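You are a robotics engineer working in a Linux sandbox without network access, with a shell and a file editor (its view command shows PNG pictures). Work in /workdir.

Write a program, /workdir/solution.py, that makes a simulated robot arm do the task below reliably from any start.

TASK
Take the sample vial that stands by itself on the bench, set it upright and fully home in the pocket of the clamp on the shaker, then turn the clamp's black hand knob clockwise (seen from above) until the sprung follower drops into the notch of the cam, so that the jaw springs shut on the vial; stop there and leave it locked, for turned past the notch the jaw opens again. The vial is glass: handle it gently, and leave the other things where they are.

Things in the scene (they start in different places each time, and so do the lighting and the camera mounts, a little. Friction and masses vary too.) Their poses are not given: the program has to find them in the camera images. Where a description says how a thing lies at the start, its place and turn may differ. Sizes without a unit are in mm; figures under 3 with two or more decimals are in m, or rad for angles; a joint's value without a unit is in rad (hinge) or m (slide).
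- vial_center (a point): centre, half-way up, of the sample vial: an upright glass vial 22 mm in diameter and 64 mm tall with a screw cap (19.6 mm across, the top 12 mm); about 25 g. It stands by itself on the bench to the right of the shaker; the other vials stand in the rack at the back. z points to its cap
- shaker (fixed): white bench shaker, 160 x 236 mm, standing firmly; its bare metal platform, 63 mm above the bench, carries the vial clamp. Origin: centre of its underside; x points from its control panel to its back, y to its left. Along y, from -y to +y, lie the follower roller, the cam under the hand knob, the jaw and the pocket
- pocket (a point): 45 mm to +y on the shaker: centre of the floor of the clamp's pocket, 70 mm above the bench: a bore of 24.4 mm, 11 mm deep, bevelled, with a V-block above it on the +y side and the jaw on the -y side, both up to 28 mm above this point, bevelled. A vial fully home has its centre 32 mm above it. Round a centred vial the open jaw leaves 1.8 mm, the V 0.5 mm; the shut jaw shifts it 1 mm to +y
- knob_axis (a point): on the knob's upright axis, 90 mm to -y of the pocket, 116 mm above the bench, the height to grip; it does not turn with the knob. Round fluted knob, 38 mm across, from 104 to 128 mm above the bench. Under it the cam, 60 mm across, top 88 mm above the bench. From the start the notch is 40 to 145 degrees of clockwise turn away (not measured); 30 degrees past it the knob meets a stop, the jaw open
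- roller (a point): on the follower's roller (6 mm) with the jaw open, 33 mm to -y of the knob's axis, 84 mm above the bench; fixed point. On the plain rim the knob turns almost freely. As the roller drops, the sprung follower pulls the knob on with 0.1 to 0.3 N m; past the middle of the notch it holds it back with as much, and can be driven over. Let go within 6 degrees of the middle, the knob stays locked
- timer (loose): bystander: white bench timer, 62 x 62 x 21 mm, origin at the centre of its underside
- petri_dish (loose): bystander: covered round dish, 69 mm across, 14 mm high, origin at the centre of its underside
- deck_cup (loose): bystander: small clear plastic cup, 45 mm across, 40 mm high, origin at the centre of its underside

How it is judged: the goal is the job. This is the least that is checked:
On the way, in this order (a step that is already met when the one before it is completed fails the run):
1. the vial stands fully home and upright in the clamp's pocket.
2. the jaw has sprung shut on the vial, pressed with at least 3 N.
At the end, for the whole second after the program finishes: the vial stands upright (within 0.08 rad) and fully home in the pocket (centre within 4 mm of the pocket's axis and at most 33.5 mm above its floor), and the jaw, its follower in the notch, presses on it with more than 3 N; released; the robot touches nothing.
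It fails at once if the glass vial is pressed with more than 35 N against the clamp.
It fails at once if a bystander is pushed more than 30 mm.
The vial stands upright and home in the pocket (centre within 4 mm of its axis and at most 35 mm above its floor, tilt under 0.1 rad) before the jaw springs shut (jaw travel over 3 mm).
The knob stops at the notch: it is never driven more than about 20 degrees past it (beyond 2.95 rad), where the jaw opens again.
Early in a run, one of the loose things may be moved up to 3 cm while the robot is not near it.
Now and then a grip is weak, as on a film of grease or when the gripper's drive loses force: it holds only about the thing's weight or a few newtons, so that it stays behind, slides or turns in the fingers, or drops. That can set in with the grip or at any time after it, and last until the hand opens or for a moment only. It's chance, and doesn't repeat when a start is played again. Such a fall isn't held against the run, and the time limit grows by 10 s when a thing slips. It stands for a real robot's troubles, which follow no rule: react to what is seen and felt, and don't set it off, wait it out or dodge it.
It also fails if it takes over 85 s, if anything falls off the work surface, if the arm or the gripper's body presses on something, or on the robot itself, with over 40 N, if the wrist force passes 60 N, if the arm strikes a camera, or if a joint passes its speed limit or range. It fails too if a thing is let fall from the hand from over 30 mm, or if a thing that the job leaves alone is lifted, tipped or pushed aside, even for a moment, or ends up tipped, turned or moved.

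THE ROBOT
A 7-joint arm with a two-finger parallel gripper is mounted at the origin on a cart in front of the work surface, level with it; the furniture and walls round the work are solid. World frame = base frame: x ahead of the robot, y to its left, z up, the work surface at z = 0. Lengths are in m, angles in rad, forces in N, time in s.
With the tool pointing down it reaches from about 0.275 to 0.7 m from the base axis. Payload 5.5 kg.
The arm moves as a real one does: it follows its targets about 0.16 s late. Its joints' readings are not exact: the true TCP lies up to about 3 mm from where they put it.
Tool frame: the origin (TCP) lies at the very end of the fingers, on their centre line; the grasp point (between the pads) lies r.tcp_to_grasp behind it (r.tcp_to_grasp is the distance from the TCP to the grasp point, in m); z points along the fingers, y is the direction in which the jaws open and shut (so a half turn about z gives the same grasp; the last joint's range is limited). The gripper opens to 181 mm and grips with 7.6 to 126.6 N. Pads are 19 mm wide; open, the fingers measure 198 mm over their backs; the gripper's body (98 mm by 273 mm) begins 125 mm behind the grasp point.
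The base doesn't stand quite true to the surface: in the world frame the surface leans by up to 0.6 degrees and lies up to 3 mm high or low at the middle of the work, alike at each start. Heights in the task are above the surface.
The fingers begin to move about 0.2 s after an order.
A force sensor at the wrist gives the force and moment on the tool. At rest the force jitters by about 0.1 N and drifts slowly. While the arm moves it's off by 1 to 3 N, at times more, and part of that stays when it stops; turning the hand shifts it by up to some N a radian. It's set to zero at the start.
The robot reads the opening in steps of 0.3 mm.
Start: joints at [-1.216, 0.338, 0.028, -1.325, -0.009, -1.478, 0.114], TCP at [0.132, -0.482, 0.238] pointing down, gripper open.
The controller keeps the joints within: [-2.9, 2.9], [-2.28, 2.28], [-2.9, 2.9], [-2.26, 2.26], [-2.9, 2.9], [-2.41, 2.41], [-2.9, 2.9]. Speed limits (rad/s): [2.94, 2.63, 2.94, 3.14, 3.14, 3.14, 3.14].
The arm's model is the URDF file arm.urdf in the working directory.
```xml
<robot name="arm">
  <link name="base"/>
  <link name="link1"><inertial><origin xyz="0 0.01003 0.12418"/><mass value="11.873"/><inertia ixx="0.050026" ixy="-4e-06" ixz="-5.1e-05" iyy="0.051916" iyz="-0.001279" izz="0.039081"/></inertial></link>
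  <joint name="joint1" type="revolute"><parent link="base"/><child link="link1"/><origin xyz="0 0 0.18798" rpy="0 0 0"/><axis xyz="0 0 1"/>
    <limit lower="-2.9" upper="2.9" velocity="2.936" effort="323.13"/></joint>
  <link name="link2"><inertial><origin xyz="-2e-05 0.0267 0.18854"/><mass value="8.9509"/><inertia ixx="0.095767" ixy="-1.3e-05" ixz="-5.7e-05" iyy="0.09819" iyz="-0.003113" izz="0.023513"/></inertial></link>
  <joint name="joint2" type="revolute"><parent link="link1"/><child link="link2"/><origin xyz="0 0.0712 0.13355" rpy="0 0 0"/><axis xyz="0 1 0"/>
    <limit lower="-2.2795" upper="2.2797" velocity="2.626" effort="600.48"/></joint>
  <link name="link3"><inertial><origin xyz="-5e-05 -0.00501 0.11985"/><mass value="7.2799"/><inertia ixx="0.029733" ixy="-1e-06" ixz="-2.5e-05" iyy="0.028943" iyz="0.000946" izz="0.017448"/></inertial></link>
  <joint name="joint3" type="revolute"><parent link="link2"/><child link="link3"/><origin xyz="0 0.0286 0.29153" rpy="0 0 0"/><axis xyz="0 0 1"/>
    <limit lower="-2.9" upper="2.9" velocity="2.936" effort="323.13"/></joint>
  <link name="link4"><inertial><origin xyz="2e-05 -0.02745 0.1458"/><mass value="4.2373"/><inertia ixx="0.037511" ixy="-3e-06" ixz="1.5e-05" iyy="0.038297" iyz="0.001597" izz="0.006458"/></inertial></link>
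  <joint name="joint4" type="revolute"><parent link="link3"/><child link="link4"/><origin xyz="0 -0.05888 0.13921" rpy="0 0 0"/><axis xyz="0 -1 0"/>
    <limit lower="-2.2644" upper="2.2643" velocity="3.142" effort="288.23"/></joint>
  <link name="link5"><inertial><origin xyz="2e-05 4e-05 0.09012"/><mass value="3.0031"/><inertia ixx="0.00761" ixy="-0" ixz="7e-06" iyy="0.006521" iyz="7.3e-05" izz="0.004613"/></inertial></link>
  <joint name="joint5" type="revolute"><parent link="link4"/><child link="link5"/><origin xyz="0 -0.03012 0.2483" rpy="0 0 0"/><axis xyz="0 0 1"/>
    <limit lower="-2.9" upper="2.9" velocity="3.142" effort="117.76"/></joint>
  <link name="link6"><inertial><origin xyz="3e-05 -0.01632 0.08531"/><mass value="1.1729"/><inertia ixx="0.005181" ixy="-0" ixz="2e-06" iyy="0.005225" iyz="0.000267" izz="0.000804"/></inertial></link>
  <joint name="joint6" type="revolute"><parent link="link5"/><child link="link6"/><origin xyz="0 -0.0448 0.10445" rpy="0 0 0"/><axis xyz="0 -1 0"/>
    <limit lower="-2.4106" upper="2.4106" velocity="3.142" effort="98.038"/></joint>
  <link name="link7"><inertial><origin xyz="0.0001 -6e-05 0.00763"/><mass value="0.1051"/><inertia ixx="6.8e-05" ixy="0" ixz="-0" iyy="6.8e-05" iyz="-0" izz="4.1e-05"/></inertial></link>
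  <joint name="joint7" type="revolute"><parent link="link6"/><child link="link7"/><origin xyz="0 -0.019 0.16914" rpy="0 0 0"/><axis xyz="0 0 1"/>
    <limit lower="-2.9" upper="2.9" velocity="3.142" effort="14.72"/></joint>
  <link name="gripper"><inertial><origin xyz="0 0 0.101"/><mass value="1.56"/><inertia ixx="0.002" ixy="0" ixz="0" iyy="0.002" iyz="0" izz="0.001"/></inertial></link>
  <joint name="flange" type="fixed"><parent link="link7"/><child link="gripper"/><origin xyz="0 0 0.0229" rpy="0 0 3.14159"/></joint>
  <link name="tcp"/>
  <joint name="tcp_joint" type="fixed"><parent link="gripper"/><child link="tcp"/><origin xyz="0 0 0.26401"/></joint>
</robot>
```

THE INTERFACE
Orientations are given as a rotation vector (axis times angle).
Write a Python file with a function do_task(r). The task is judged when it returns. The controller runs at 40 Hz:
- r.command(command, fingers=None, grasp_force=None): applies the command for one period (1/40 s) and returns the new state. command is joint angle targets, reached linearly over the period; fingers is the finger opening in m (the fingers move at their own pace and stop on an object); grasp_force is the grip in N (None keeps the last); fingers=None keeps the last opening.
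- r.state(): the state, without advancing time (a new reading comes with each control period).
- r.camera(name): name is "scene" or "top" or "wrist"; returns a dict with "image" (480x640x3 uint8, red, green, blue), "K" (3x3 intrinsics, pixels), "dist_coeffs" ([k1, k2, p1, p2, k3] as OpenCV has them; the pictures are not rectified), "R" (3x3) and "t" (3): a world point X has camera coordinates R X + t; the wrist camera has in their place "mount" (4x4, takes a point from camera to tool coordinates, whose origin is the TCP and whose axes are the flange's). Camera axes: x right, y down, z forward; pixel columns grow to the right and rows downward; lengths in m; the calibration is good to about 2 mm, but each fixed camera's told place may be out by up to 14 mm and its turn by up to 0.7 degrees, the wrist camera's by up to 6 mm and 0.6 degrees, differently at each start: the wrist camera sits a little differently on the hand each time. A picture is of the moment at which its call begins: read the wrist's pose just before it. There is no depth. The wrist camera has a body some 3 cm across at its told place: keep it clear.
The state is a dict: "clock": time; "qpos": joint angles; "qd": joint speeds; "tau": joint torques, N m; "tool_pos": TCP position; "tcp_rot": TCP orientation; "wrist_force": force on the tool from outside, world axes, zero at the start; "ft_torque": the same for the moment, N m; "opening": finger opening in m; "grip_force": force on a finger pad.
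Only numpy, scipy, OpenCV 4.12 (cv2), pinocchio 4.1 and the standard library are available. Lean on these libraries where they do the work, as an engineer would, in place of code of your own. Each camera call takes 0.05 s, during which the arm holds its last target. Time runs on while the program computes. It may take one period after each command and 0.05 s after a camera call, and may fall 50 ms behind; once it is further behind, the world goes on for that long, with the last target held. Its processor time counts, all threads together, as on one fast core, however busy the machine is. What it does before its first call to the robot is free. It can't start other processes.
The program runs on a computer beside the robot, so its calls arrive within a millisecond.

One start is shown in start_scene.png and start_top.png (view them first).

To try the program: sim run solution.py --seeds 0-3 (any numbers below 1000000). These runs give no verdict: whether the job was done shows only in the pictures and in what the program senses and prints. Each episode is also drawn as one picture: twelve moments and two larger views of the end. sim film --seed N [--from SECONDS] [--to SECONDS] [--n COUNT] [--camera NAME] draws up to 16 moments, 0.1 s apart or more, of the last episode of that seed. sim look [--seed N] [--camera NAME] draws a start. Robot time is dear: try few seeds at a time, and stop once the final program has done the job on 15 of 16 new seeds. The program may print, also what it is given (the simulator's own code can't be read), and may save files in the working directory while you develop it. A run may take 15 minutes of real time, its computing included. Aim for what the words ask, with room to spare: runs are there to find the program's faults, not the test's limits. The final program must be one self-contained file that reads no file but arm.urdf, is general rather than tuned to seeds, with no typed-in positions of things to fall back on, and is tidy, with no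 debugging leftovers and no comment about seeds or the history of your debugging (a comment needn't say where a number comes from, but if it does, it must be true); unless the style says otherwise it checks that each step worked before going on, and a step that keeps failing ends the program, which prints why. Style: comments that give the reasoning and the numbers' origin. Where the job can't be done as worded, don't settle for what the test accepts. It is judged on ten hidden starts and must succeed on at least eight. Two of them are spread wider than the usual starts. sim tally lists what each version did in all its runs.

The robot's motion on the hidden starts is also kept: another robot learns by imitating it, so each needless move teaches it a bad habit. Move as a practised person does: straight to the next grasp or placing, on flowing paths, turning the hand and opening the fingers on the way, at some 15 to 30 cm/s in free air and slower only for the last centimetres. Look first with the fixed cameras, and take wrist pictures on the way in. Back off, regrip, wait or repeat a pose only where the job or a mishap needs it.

View /workdir/start_scene.png

View /workdir/start_top.png

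```bash
cd /workdir; ls -la; sim --help; sim run --help; sim look --help; sim film --help; nproc; python -V
```

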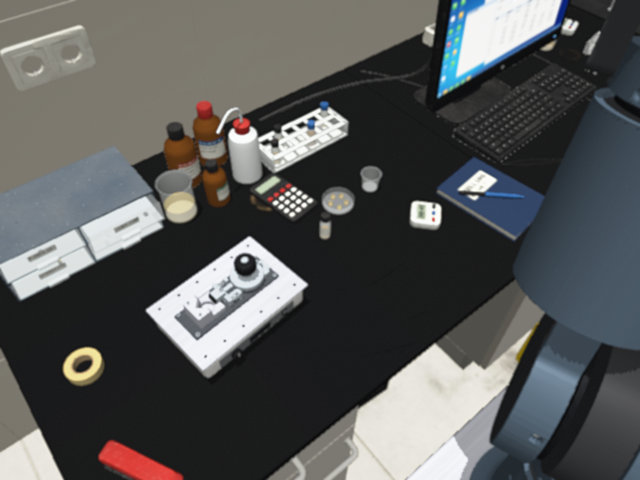

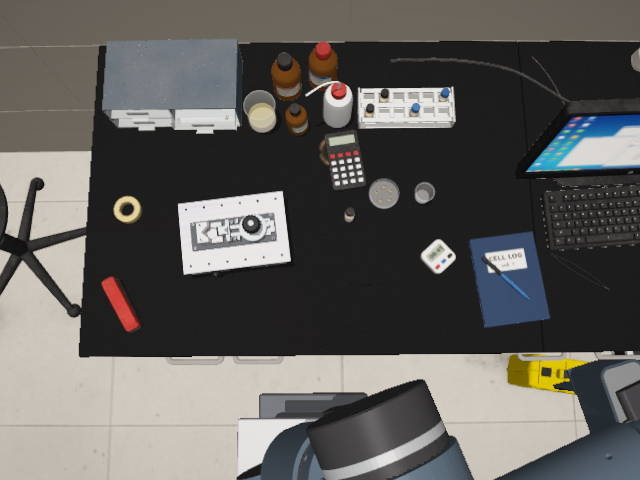

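```text
total 740
drwxr-xr-x  3 agent agent   4096 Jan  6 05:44 .
drwxr-xr-x 23 root  root    4096 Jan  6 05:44 ..
-rw-r--r--  1 agent agent   3493 Jan  1  1970 arm.urdf
drwxr-xr-x  2 agent agent   4096 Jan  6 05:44 pics
-rw-r--r--  1 agent agent 382887 Jan  1  1970 start_scene.png
-rw-r--r--  1 agent agent 354996 Jan  1  1970 start_top.png
usage: sim [-h] {run,look,film,tally} ...

positional arguments:
  {run,look,film,tally}

options:
  -h, --help            show this help message and exit
usage: sim run [-h] [--seeds SEEDS] [--film] program

positional arguments:
  program

options:
  -h, --help     show this help message and exit
  --seeds SEEDS
  --film
usage: sim look [-h] [--seed SEED] [--camera CAMERA]

options:
  -h, --help       show this help message and exit
  --seed SEED
  --camera CAMERA
usage: sim film [-h] [--seed SEED] [--from START] [--to STOP] [--n N]
                [--camera CAMERA]

options:
  -h, --help       show this help message and exit
  --seed SEED
  --from START
  --to STOP
  --n N
  --camera CAMERA
4
Python 3.13.15
```

```bash
cd /workdir; ls pics; for s in 1 2 3; do sim look --seed $s --camera top; done; sim look --seed 1 --camera wrist; sim look --seed 1; ls pics; sim tally; python -c "import matplotlib" 
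```

```text
picture: /workdir/pics/look_1.png
picture: /workdir/pics/look_2.png
picture: /workdir/pics/look_3.png
picture: /workdir/pics/look_4.png
picture: /workdir/pics/look_5.png
look_1.png
look_2.png
look_3.png
look_4.png
look_5.png
no runs yet
Traceback (most recent call last):
  File "<string>", line 1, in <module>
    import matplotlib
ModuleNotFoundError: No module named 'matplotlib'
```

View /workdir/pics/look_1.png

View /workdir/pics/look_2.png

View /workdir/pics/look_3.png

View /workdir/pics/look_4.png

View /workdir/pics/look_5.png

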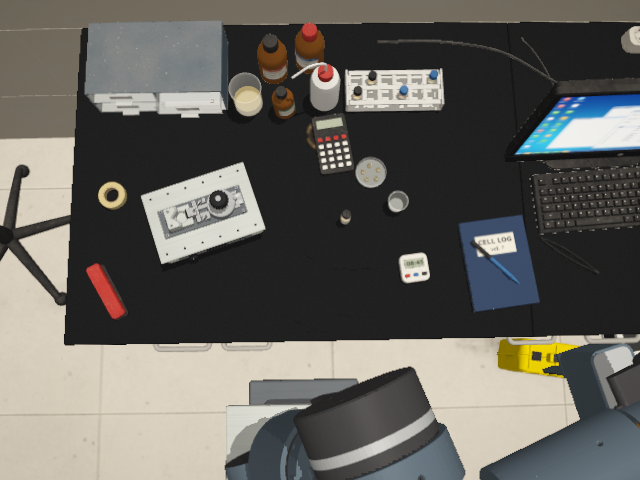

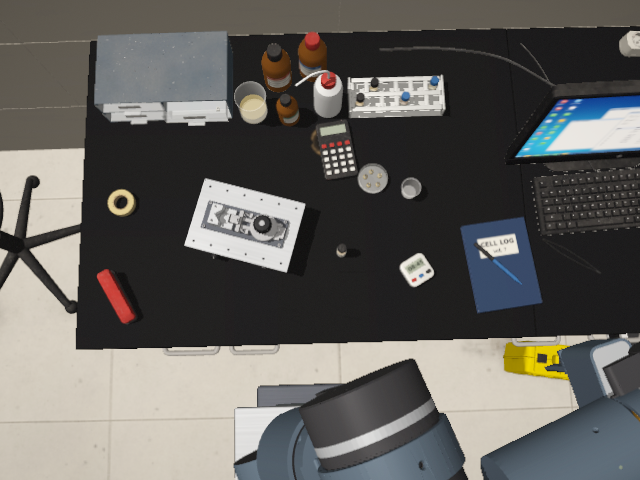

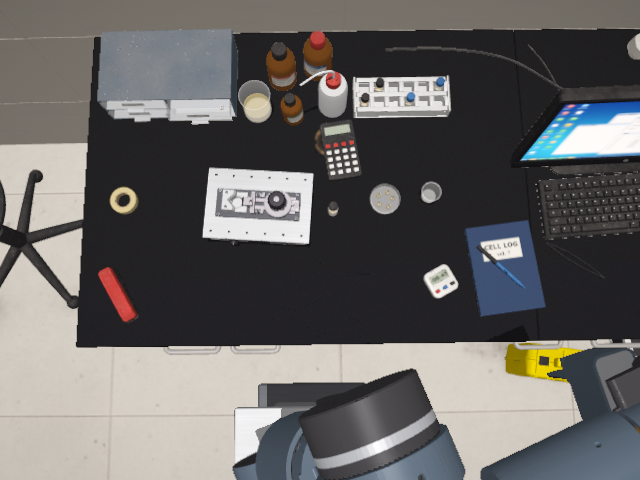

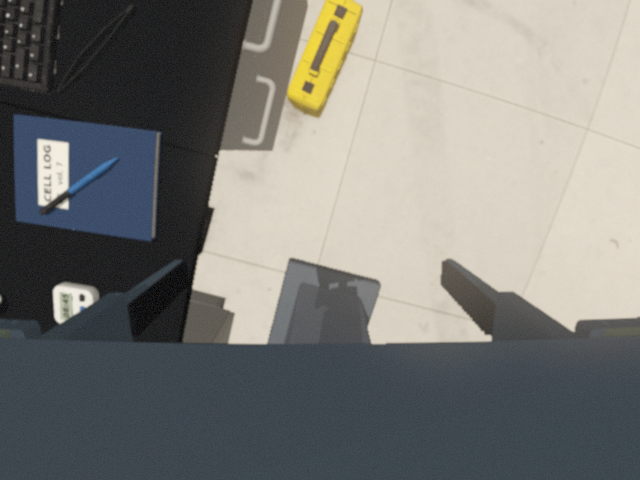

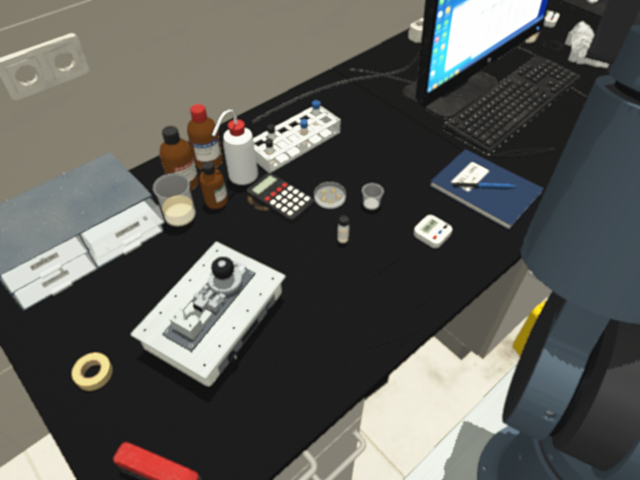

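```bash
cd /workdir; mkdir -p dev data; cat > dev/probe0.py <<'E'
import numpy as np, pickle, time, os
def do_task(r):
    np.set_printoptions(precision=4, suppress=True)
    s=r.state(); d={'s':s}
    for n in ('scene','top','wrist'):
        d[n]=r.camera(n)
    k=len([f for f in os.listdir('/workdir/data') if f.startswith('start')])
    if k==0:
        print(s, r.tcp_to_grasp, [a for a in dir(r) if not a.startswith('_')])
    if k<2:
        for n in ('scene','top','wrist'):
            print(n,{a:b for a,b in d[n].items() if a!='image'})
    pickle.dump(d,open('/workdir/data/start%d.pkl'%k,'wb'))
E
sim run dev/probe0.py --seeds 0-1; ls data
```

```text
seed 0: ran (1.45 s)
  peaks (forces smoothed over 0.04 s; joint_speed as a share of its limit): {'wrist_N': 0.05, 'joint_speed': 0.0}
  printed:
    scene {'K': array([[535.9101,   0.    , 315.7982],
           [  0.    , 535.9101, 238.7555],
           [  0.    ,   0.    ,   1.    ]]), 'dist_coeffs': array([0.0299, 0.    , 0.    , 0.    , 0.    ]), 'R': array([[-0.7057, -0.7083, -0.0146],
           [-0.5427,  0.5537, -0.6317],
           [ 0.4555, -0.4379, -0.7751]]), 't': array([0.3137, 0.3512, 0.817 ])}
    top {'K': array([[619.9059,   0.    , 315.3119],
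           [  0.    , 619.9059, 237.1143],
           [  0.    ,   0.    ,   1.    ]]), 'dist_coeffs': array([-0.0414,  0.    ,  0.    ,  0.    ,  0.    ]), 'R': array([[-0.0103, -0.9999,  0.0038],
           [-0.9806,  0.0094, -0.1956],
           [ 0.1955, -0.0057, -0.9807]]), 't': array([-0.0118,  0.541 ,  1.3035])}
    wrist {'K': array([[359.7784,   0.    , 321.8854],
           [  0.    , 359.7784, 234.1477],
           [  0.    ,   0.    ,   1.    ]]), 'dist_coeffs': array([-0.0732,  0.    ,  0.    ,  0.    ,  0.    ]), 'mount': array([[ 0.0002, -0.9753, -0.221 ,  0.0807],
           [ 1.    ,  0.0001,  0.0003,  0.0016],
           [-0.0003, -0.221 ,  0.9753, -0.2451],
           [ 0.    ,  0.    ,  0.    ,  1.    ]])}
seed 1: ran (1.45 s)
  peaks (forces smoothed over 0.04 s; joint_speed as a share of its limit): {'wrist_N': 0.05, 'joint_speed': 0.0}
  printed:
    {'clock': 0.0, 'qpos': array([-1.2162,  0.3387,  0.0281, -1.3255, -0.0092, -1.4785,  0.1141]), 'qd': array([-0.0008, -0.0001,  0.0009,  0.0007,  0.0004,  0.0005,  0.0003]), 'tau': array([  0.2326, -55.2898,  -3.2677,  34.5466,  -2.3146,  -0.0304,
             0.0092]), 'tool_pos': array([ 0.1323, -0.4819,  0.238 ]), 'tcp_rot': array([-2.4976,  1.9045,  0.0012]), 'wrist_force': array([0., 0., 0.]), 'ft_torque': array([ 0.0044, -0.0101,  0.003 ]), 'grip_force': 0.0, 'opening': 0.18088} 0.0115 ['PlanningError', 'camera', 'command', 'state', 'tcp_to_grasp']
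    scene {'K': array([[535.9101,   0.    , 315.7982],
           [  0.    , 535.9101, 238.7555],
           [  0.    ,   0.    ,   1.    ]]), 'dist_coeffs': array([0.0299, 0.    , 0.    , 0.    , 0.    ]), 'R': array([[-0.6593, -0.7519, -0.0035],
           [-0.5769,  0.5089, -0.6389],
           [ 0.4821, -0.4192, -0.7693]]), 't': array([0.3477, 0.3735, 0.799 ])}
    top {'K': array([[619.9059,   0.    , 315.3119],
           [  0.    , 619.9059, 237.1143],
           [  0.    ,   0.    ,   1.    ]]), 'dist_coeffs': array([-0.0414,  0.    ,  0.    ,  0.    ,  0.    ]), 'R': array([[-0.0187, -0.9998,  0.0016],
           [-0.9849,  0.0182, -0.1722],
           [ 0.1721, -0.0048, -0.9851]]), 't': array([-0.0143,  0.4982,  1.3071])}
    wrist {'K': array([[359.7784,   0.    , 321.8854],
           [  0.    , 359.7784, 234.1477],
           [  0.    ,   0.    ,   1.    ]]), 'dist_coeffs': array([-0.0732,  0.    ,  0.    ,  0.    ,  0.    ]), 'mount': array([[ 0.0002, -0.9753, -0.221 ,  0.0807],
           [ 1.    ,  0.0001,  0.0003,  0.0016],
           [-0.0003, -0.221 ,  0.9753, -0.2452],
           [ 0.    ,  0.    ,  0.    ,  1.    ]])}
2 run
start0.pkl
start1.pkl
```

```bash
cd /workdir; cat > dev/v0.py <<'E'
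import pickle, cv2, numpy as np
def rect(c,z,x0=0.25,x1=0.85,y0=-0.35,y1=0.45,res=0.001):
    xs=np.arange(x1,x0,-res); ys=np.arange(y1,y0,-res)
    X,Y=np.meshgrid(xs,ys,indexing='ij')
    P=np.stack([X,Y,0*X+z],-1)@c['R'].T+c['t']
    u=P[...,:2]/P[...,2:]; u=u*(1+c['dist_coeffs'][0]*(u**2).sum(-1,keepdims=True))
    u=(u*c['K'][0,0]+c['K'][:2,2]).astype(np.float32)
    return cv2.remap(c['image'],u[...,0],u[...,1],cv2.INTER_CUBIC)
rows=[]
for k in (0,1):
    d=pickle.load(open(f'data/start{k}.pkl','rb'))
    rows.append(np.hstack([rect(d['top'],0.063),rect(d['scene'],0.063)]))
cv2.imwrite('pics/a.png',np.vstack(rows)[...,::-1])
cv2.imwrite('pics/b.png',cv2.resize(d['wrist']['image'][230:360,100:560,::-1],None,fx=3,fy=3,interpolation=cv2.INTER_CUBIC))
E
python dev/v0.py
```

View /workdir/pics/a.png

View /workdir/pics/b.png

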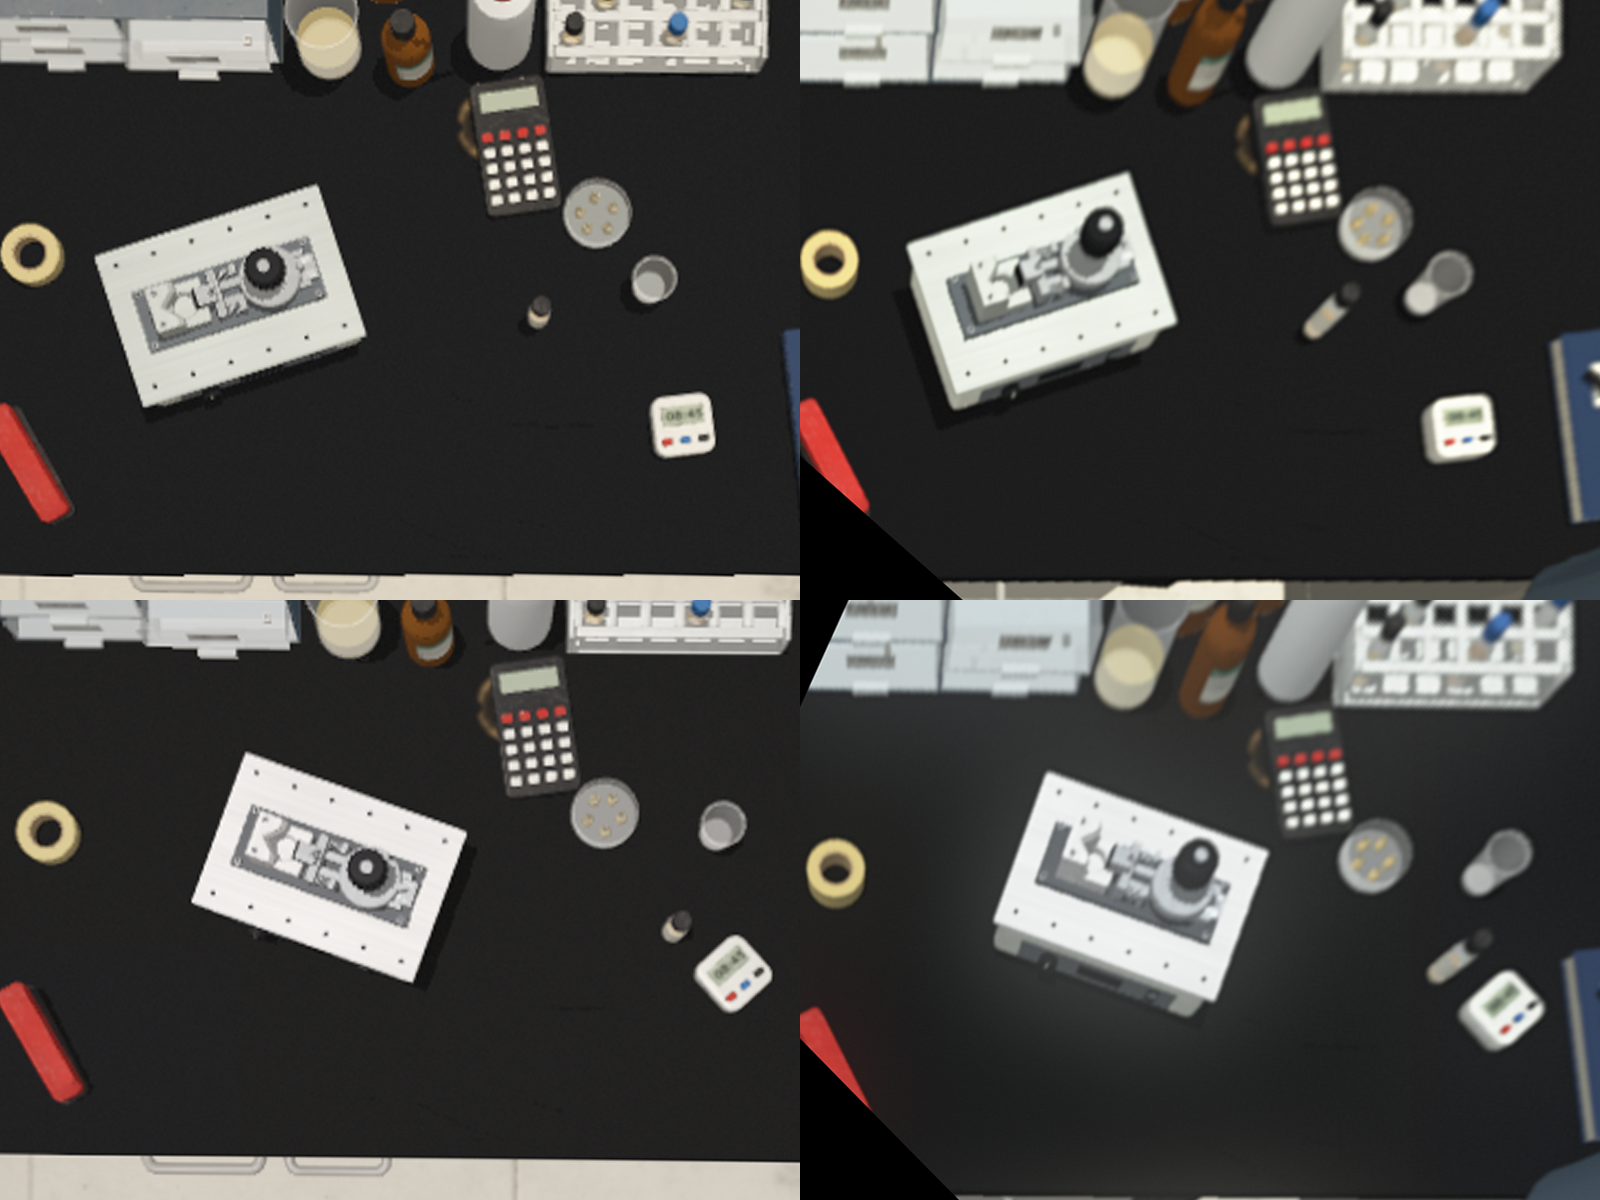

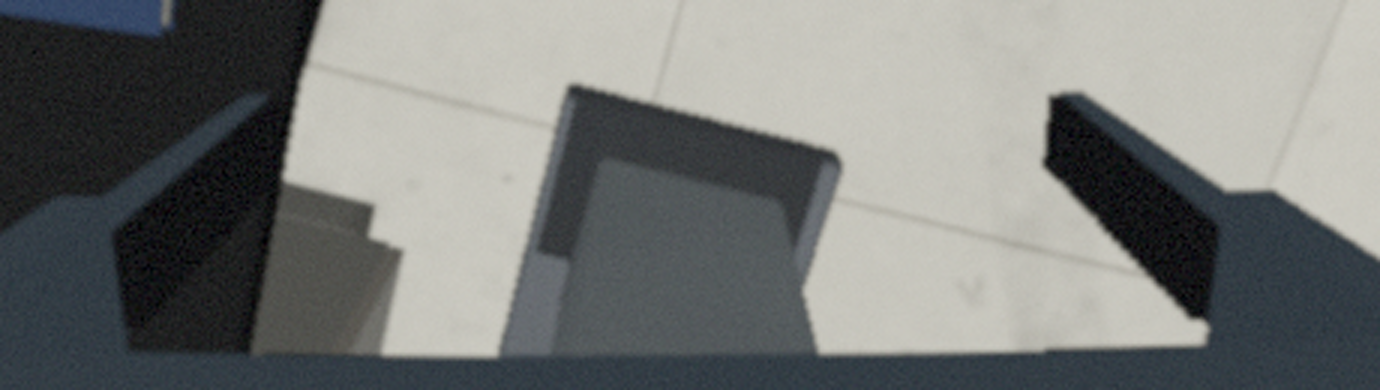

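```bash
cd /workdir; cat > dev/probe1.py <<'E'
import numpy as np, pickle, pinocchio as pin, cv2
from scipy.spatial.transform import Rotation as Rot
M=pin.buildModelFromUrdf('arm.urdf'); D=M.createData(); F=M.getFrameId('tcp')
def down(yaw):
    c,s=np.cos(yaw),np.sin(yaw); return np.array([[c,s,0],[s,-c,0],[0,0,-1.]])
def ik(q,p,R):
    q=q.copy()
    for _ in range(4):
        J=pin.computeFrameJacobian(M,D,q,F,pin.LOCAL_WORLD_ALIGNED); pin.framesForwardKinematics(M,D,q); T=D.oMf[F]
        e=np.r_[p-T.translation,pin.log3(R@T.rotation.T)]
        k=[0,1,3,4,5,6]; q[k]+=np.linalg.solve(J[:,k],e)
    return q
def do_task(r):
    s=r.state(); q=np.array(s['qpos']); R=Rot.from_rotvec(s['tcp_rot']).as_matrix()
    cur=np.r_[s['tool_pos'],np.arctan2(R[1,0],R[0,0])]
    shots=[]; log=[]
    def shot():
        s=r.state(); shots.append((s,r.camera('wrist')))
    shot()
    def go(g,T,f=None,n=0):
        nonlocal cur,q
        g=np.array(g); N=int(T*40)
        for i in range(1,N+1):
            u=i/N; u=u**3*(10-15*u+6*u*u); p=cur+(g-cur)*u
            q=ik(q,p[:3],down(p[3])); log.append((q.copy(),r.command(q,fingers=f)))
            if n and i%n==0: shot()
        cur=g
        for i in range(16): log.append((q.copy(),r.command(q)))
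        shot(); print(len(shots)-1,g,q.round(2))
    v=np.array([0.535,-0.088]); sh=np.array([0.555,0.22]); a=np.radians(17.5)
    ey=np.array([-np.sin(a),np.cos(a)]); pk=sh+.045*ey; kn=sh-.045*ey
    h=np.pi/2
    go([0.45,-0.25,0.23,0],1.8,0.181)
    go([*v,0.16,h],1.6,0.05)
    go([*v,0.09,h],0.8)
    go([*v,0.17,h],0.8)
    go([*pk,0.18,h+a],2,0.022,n=30)
    go([*pk,0.11,h+a],1)
    go([*pk,0.15,h+a],.7,0.06)
    go([*kn,0.15,h+a],1)
    go([*kn,0.15,a],1.3)
    go([*kn,0.15,a-1.3],1.3)
    pickle.dump((shots,log),open('/workdir/data/p1.pkl','wb'))
E
sim run dev/probe1.py --seeds 1; python - <<'E'
import pickle,cv2,numpy as np
sh,log=pickle.load(open('/workdir/data/p1.pkl','rb'))
im=[c['image'][:360,:,::-1] for s,c in sh]; print(len(im))
im=im[1:13]
cv2.imwrite('/workdir/pics/a.png',np.vstack([np.hstack(im[i:i+3]) for i in range(0,12,3)]))
E
```

View /workdir/pics/a.png

```text
seed 1: ran (18.25 s)
  peaks (forces smoothed over 0.04 s; joint_speed as a share of its limit): {'wrist_N': 2.23, 'joint_speed': 0.69}
  printed:
    1 [ 0.45 -0.25  0.23  0.  ] [-0.42  0.38  0.03 -1.3  -0.01 -1.47 -0.4 ]
    2 [ 0.535      -0.088       0.16        1.57079633] [-0.08  0.47  0.03 -1.35 -0.01 -1.32 -1.63]
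    3 [ 0.535      -0.088       0.09        1.57079633] [-0.08  0.52  0.03 -1.48 -0.02 -1.14 -1.62]
    4 [ 0.535      -0.088       0.17        1.57079633] [-0.08  0.46  0.03 -1.33 -0.01 -1.34 -1.63]
    7 [0.54146824 0.26291726 0.18       1.87622895] [ 0.53  0.61  0.03 -1.07 -0.02 -1.46 -1.33]
    8 [0.54146824 0.26291726 0.11       1.87622895] [ 0.52  0.64  0.03 -1.21 -0.02 -1.29 -1.32]
    9 [0.54146824 0.26291726 0.15       1.87622895] [ 0.53  0.62  0.03 -1.14 -0.02 -1.39 -1.33]
    10 [0.56853176 0.17708274 0.15       1.87622895] [ 0.38  0.6   0.03 -1.16 -0.02 -1.37 -1.47]
    11 [0.56853176 0.17708274 0.15       0.30543262] [ 0.38  0.6   0.03 -1.16 -0.02 -1.37  0.1 ]
    12 [ 0.56853176  0.17708274  0.15       -0.99456738] [ 0.38  0.6   0.03 -1.16 -0.02 -1.37  1.4 ]
seed 1 drawn, picture: /workdir/pics/film_3_1.png
1 run
13
```

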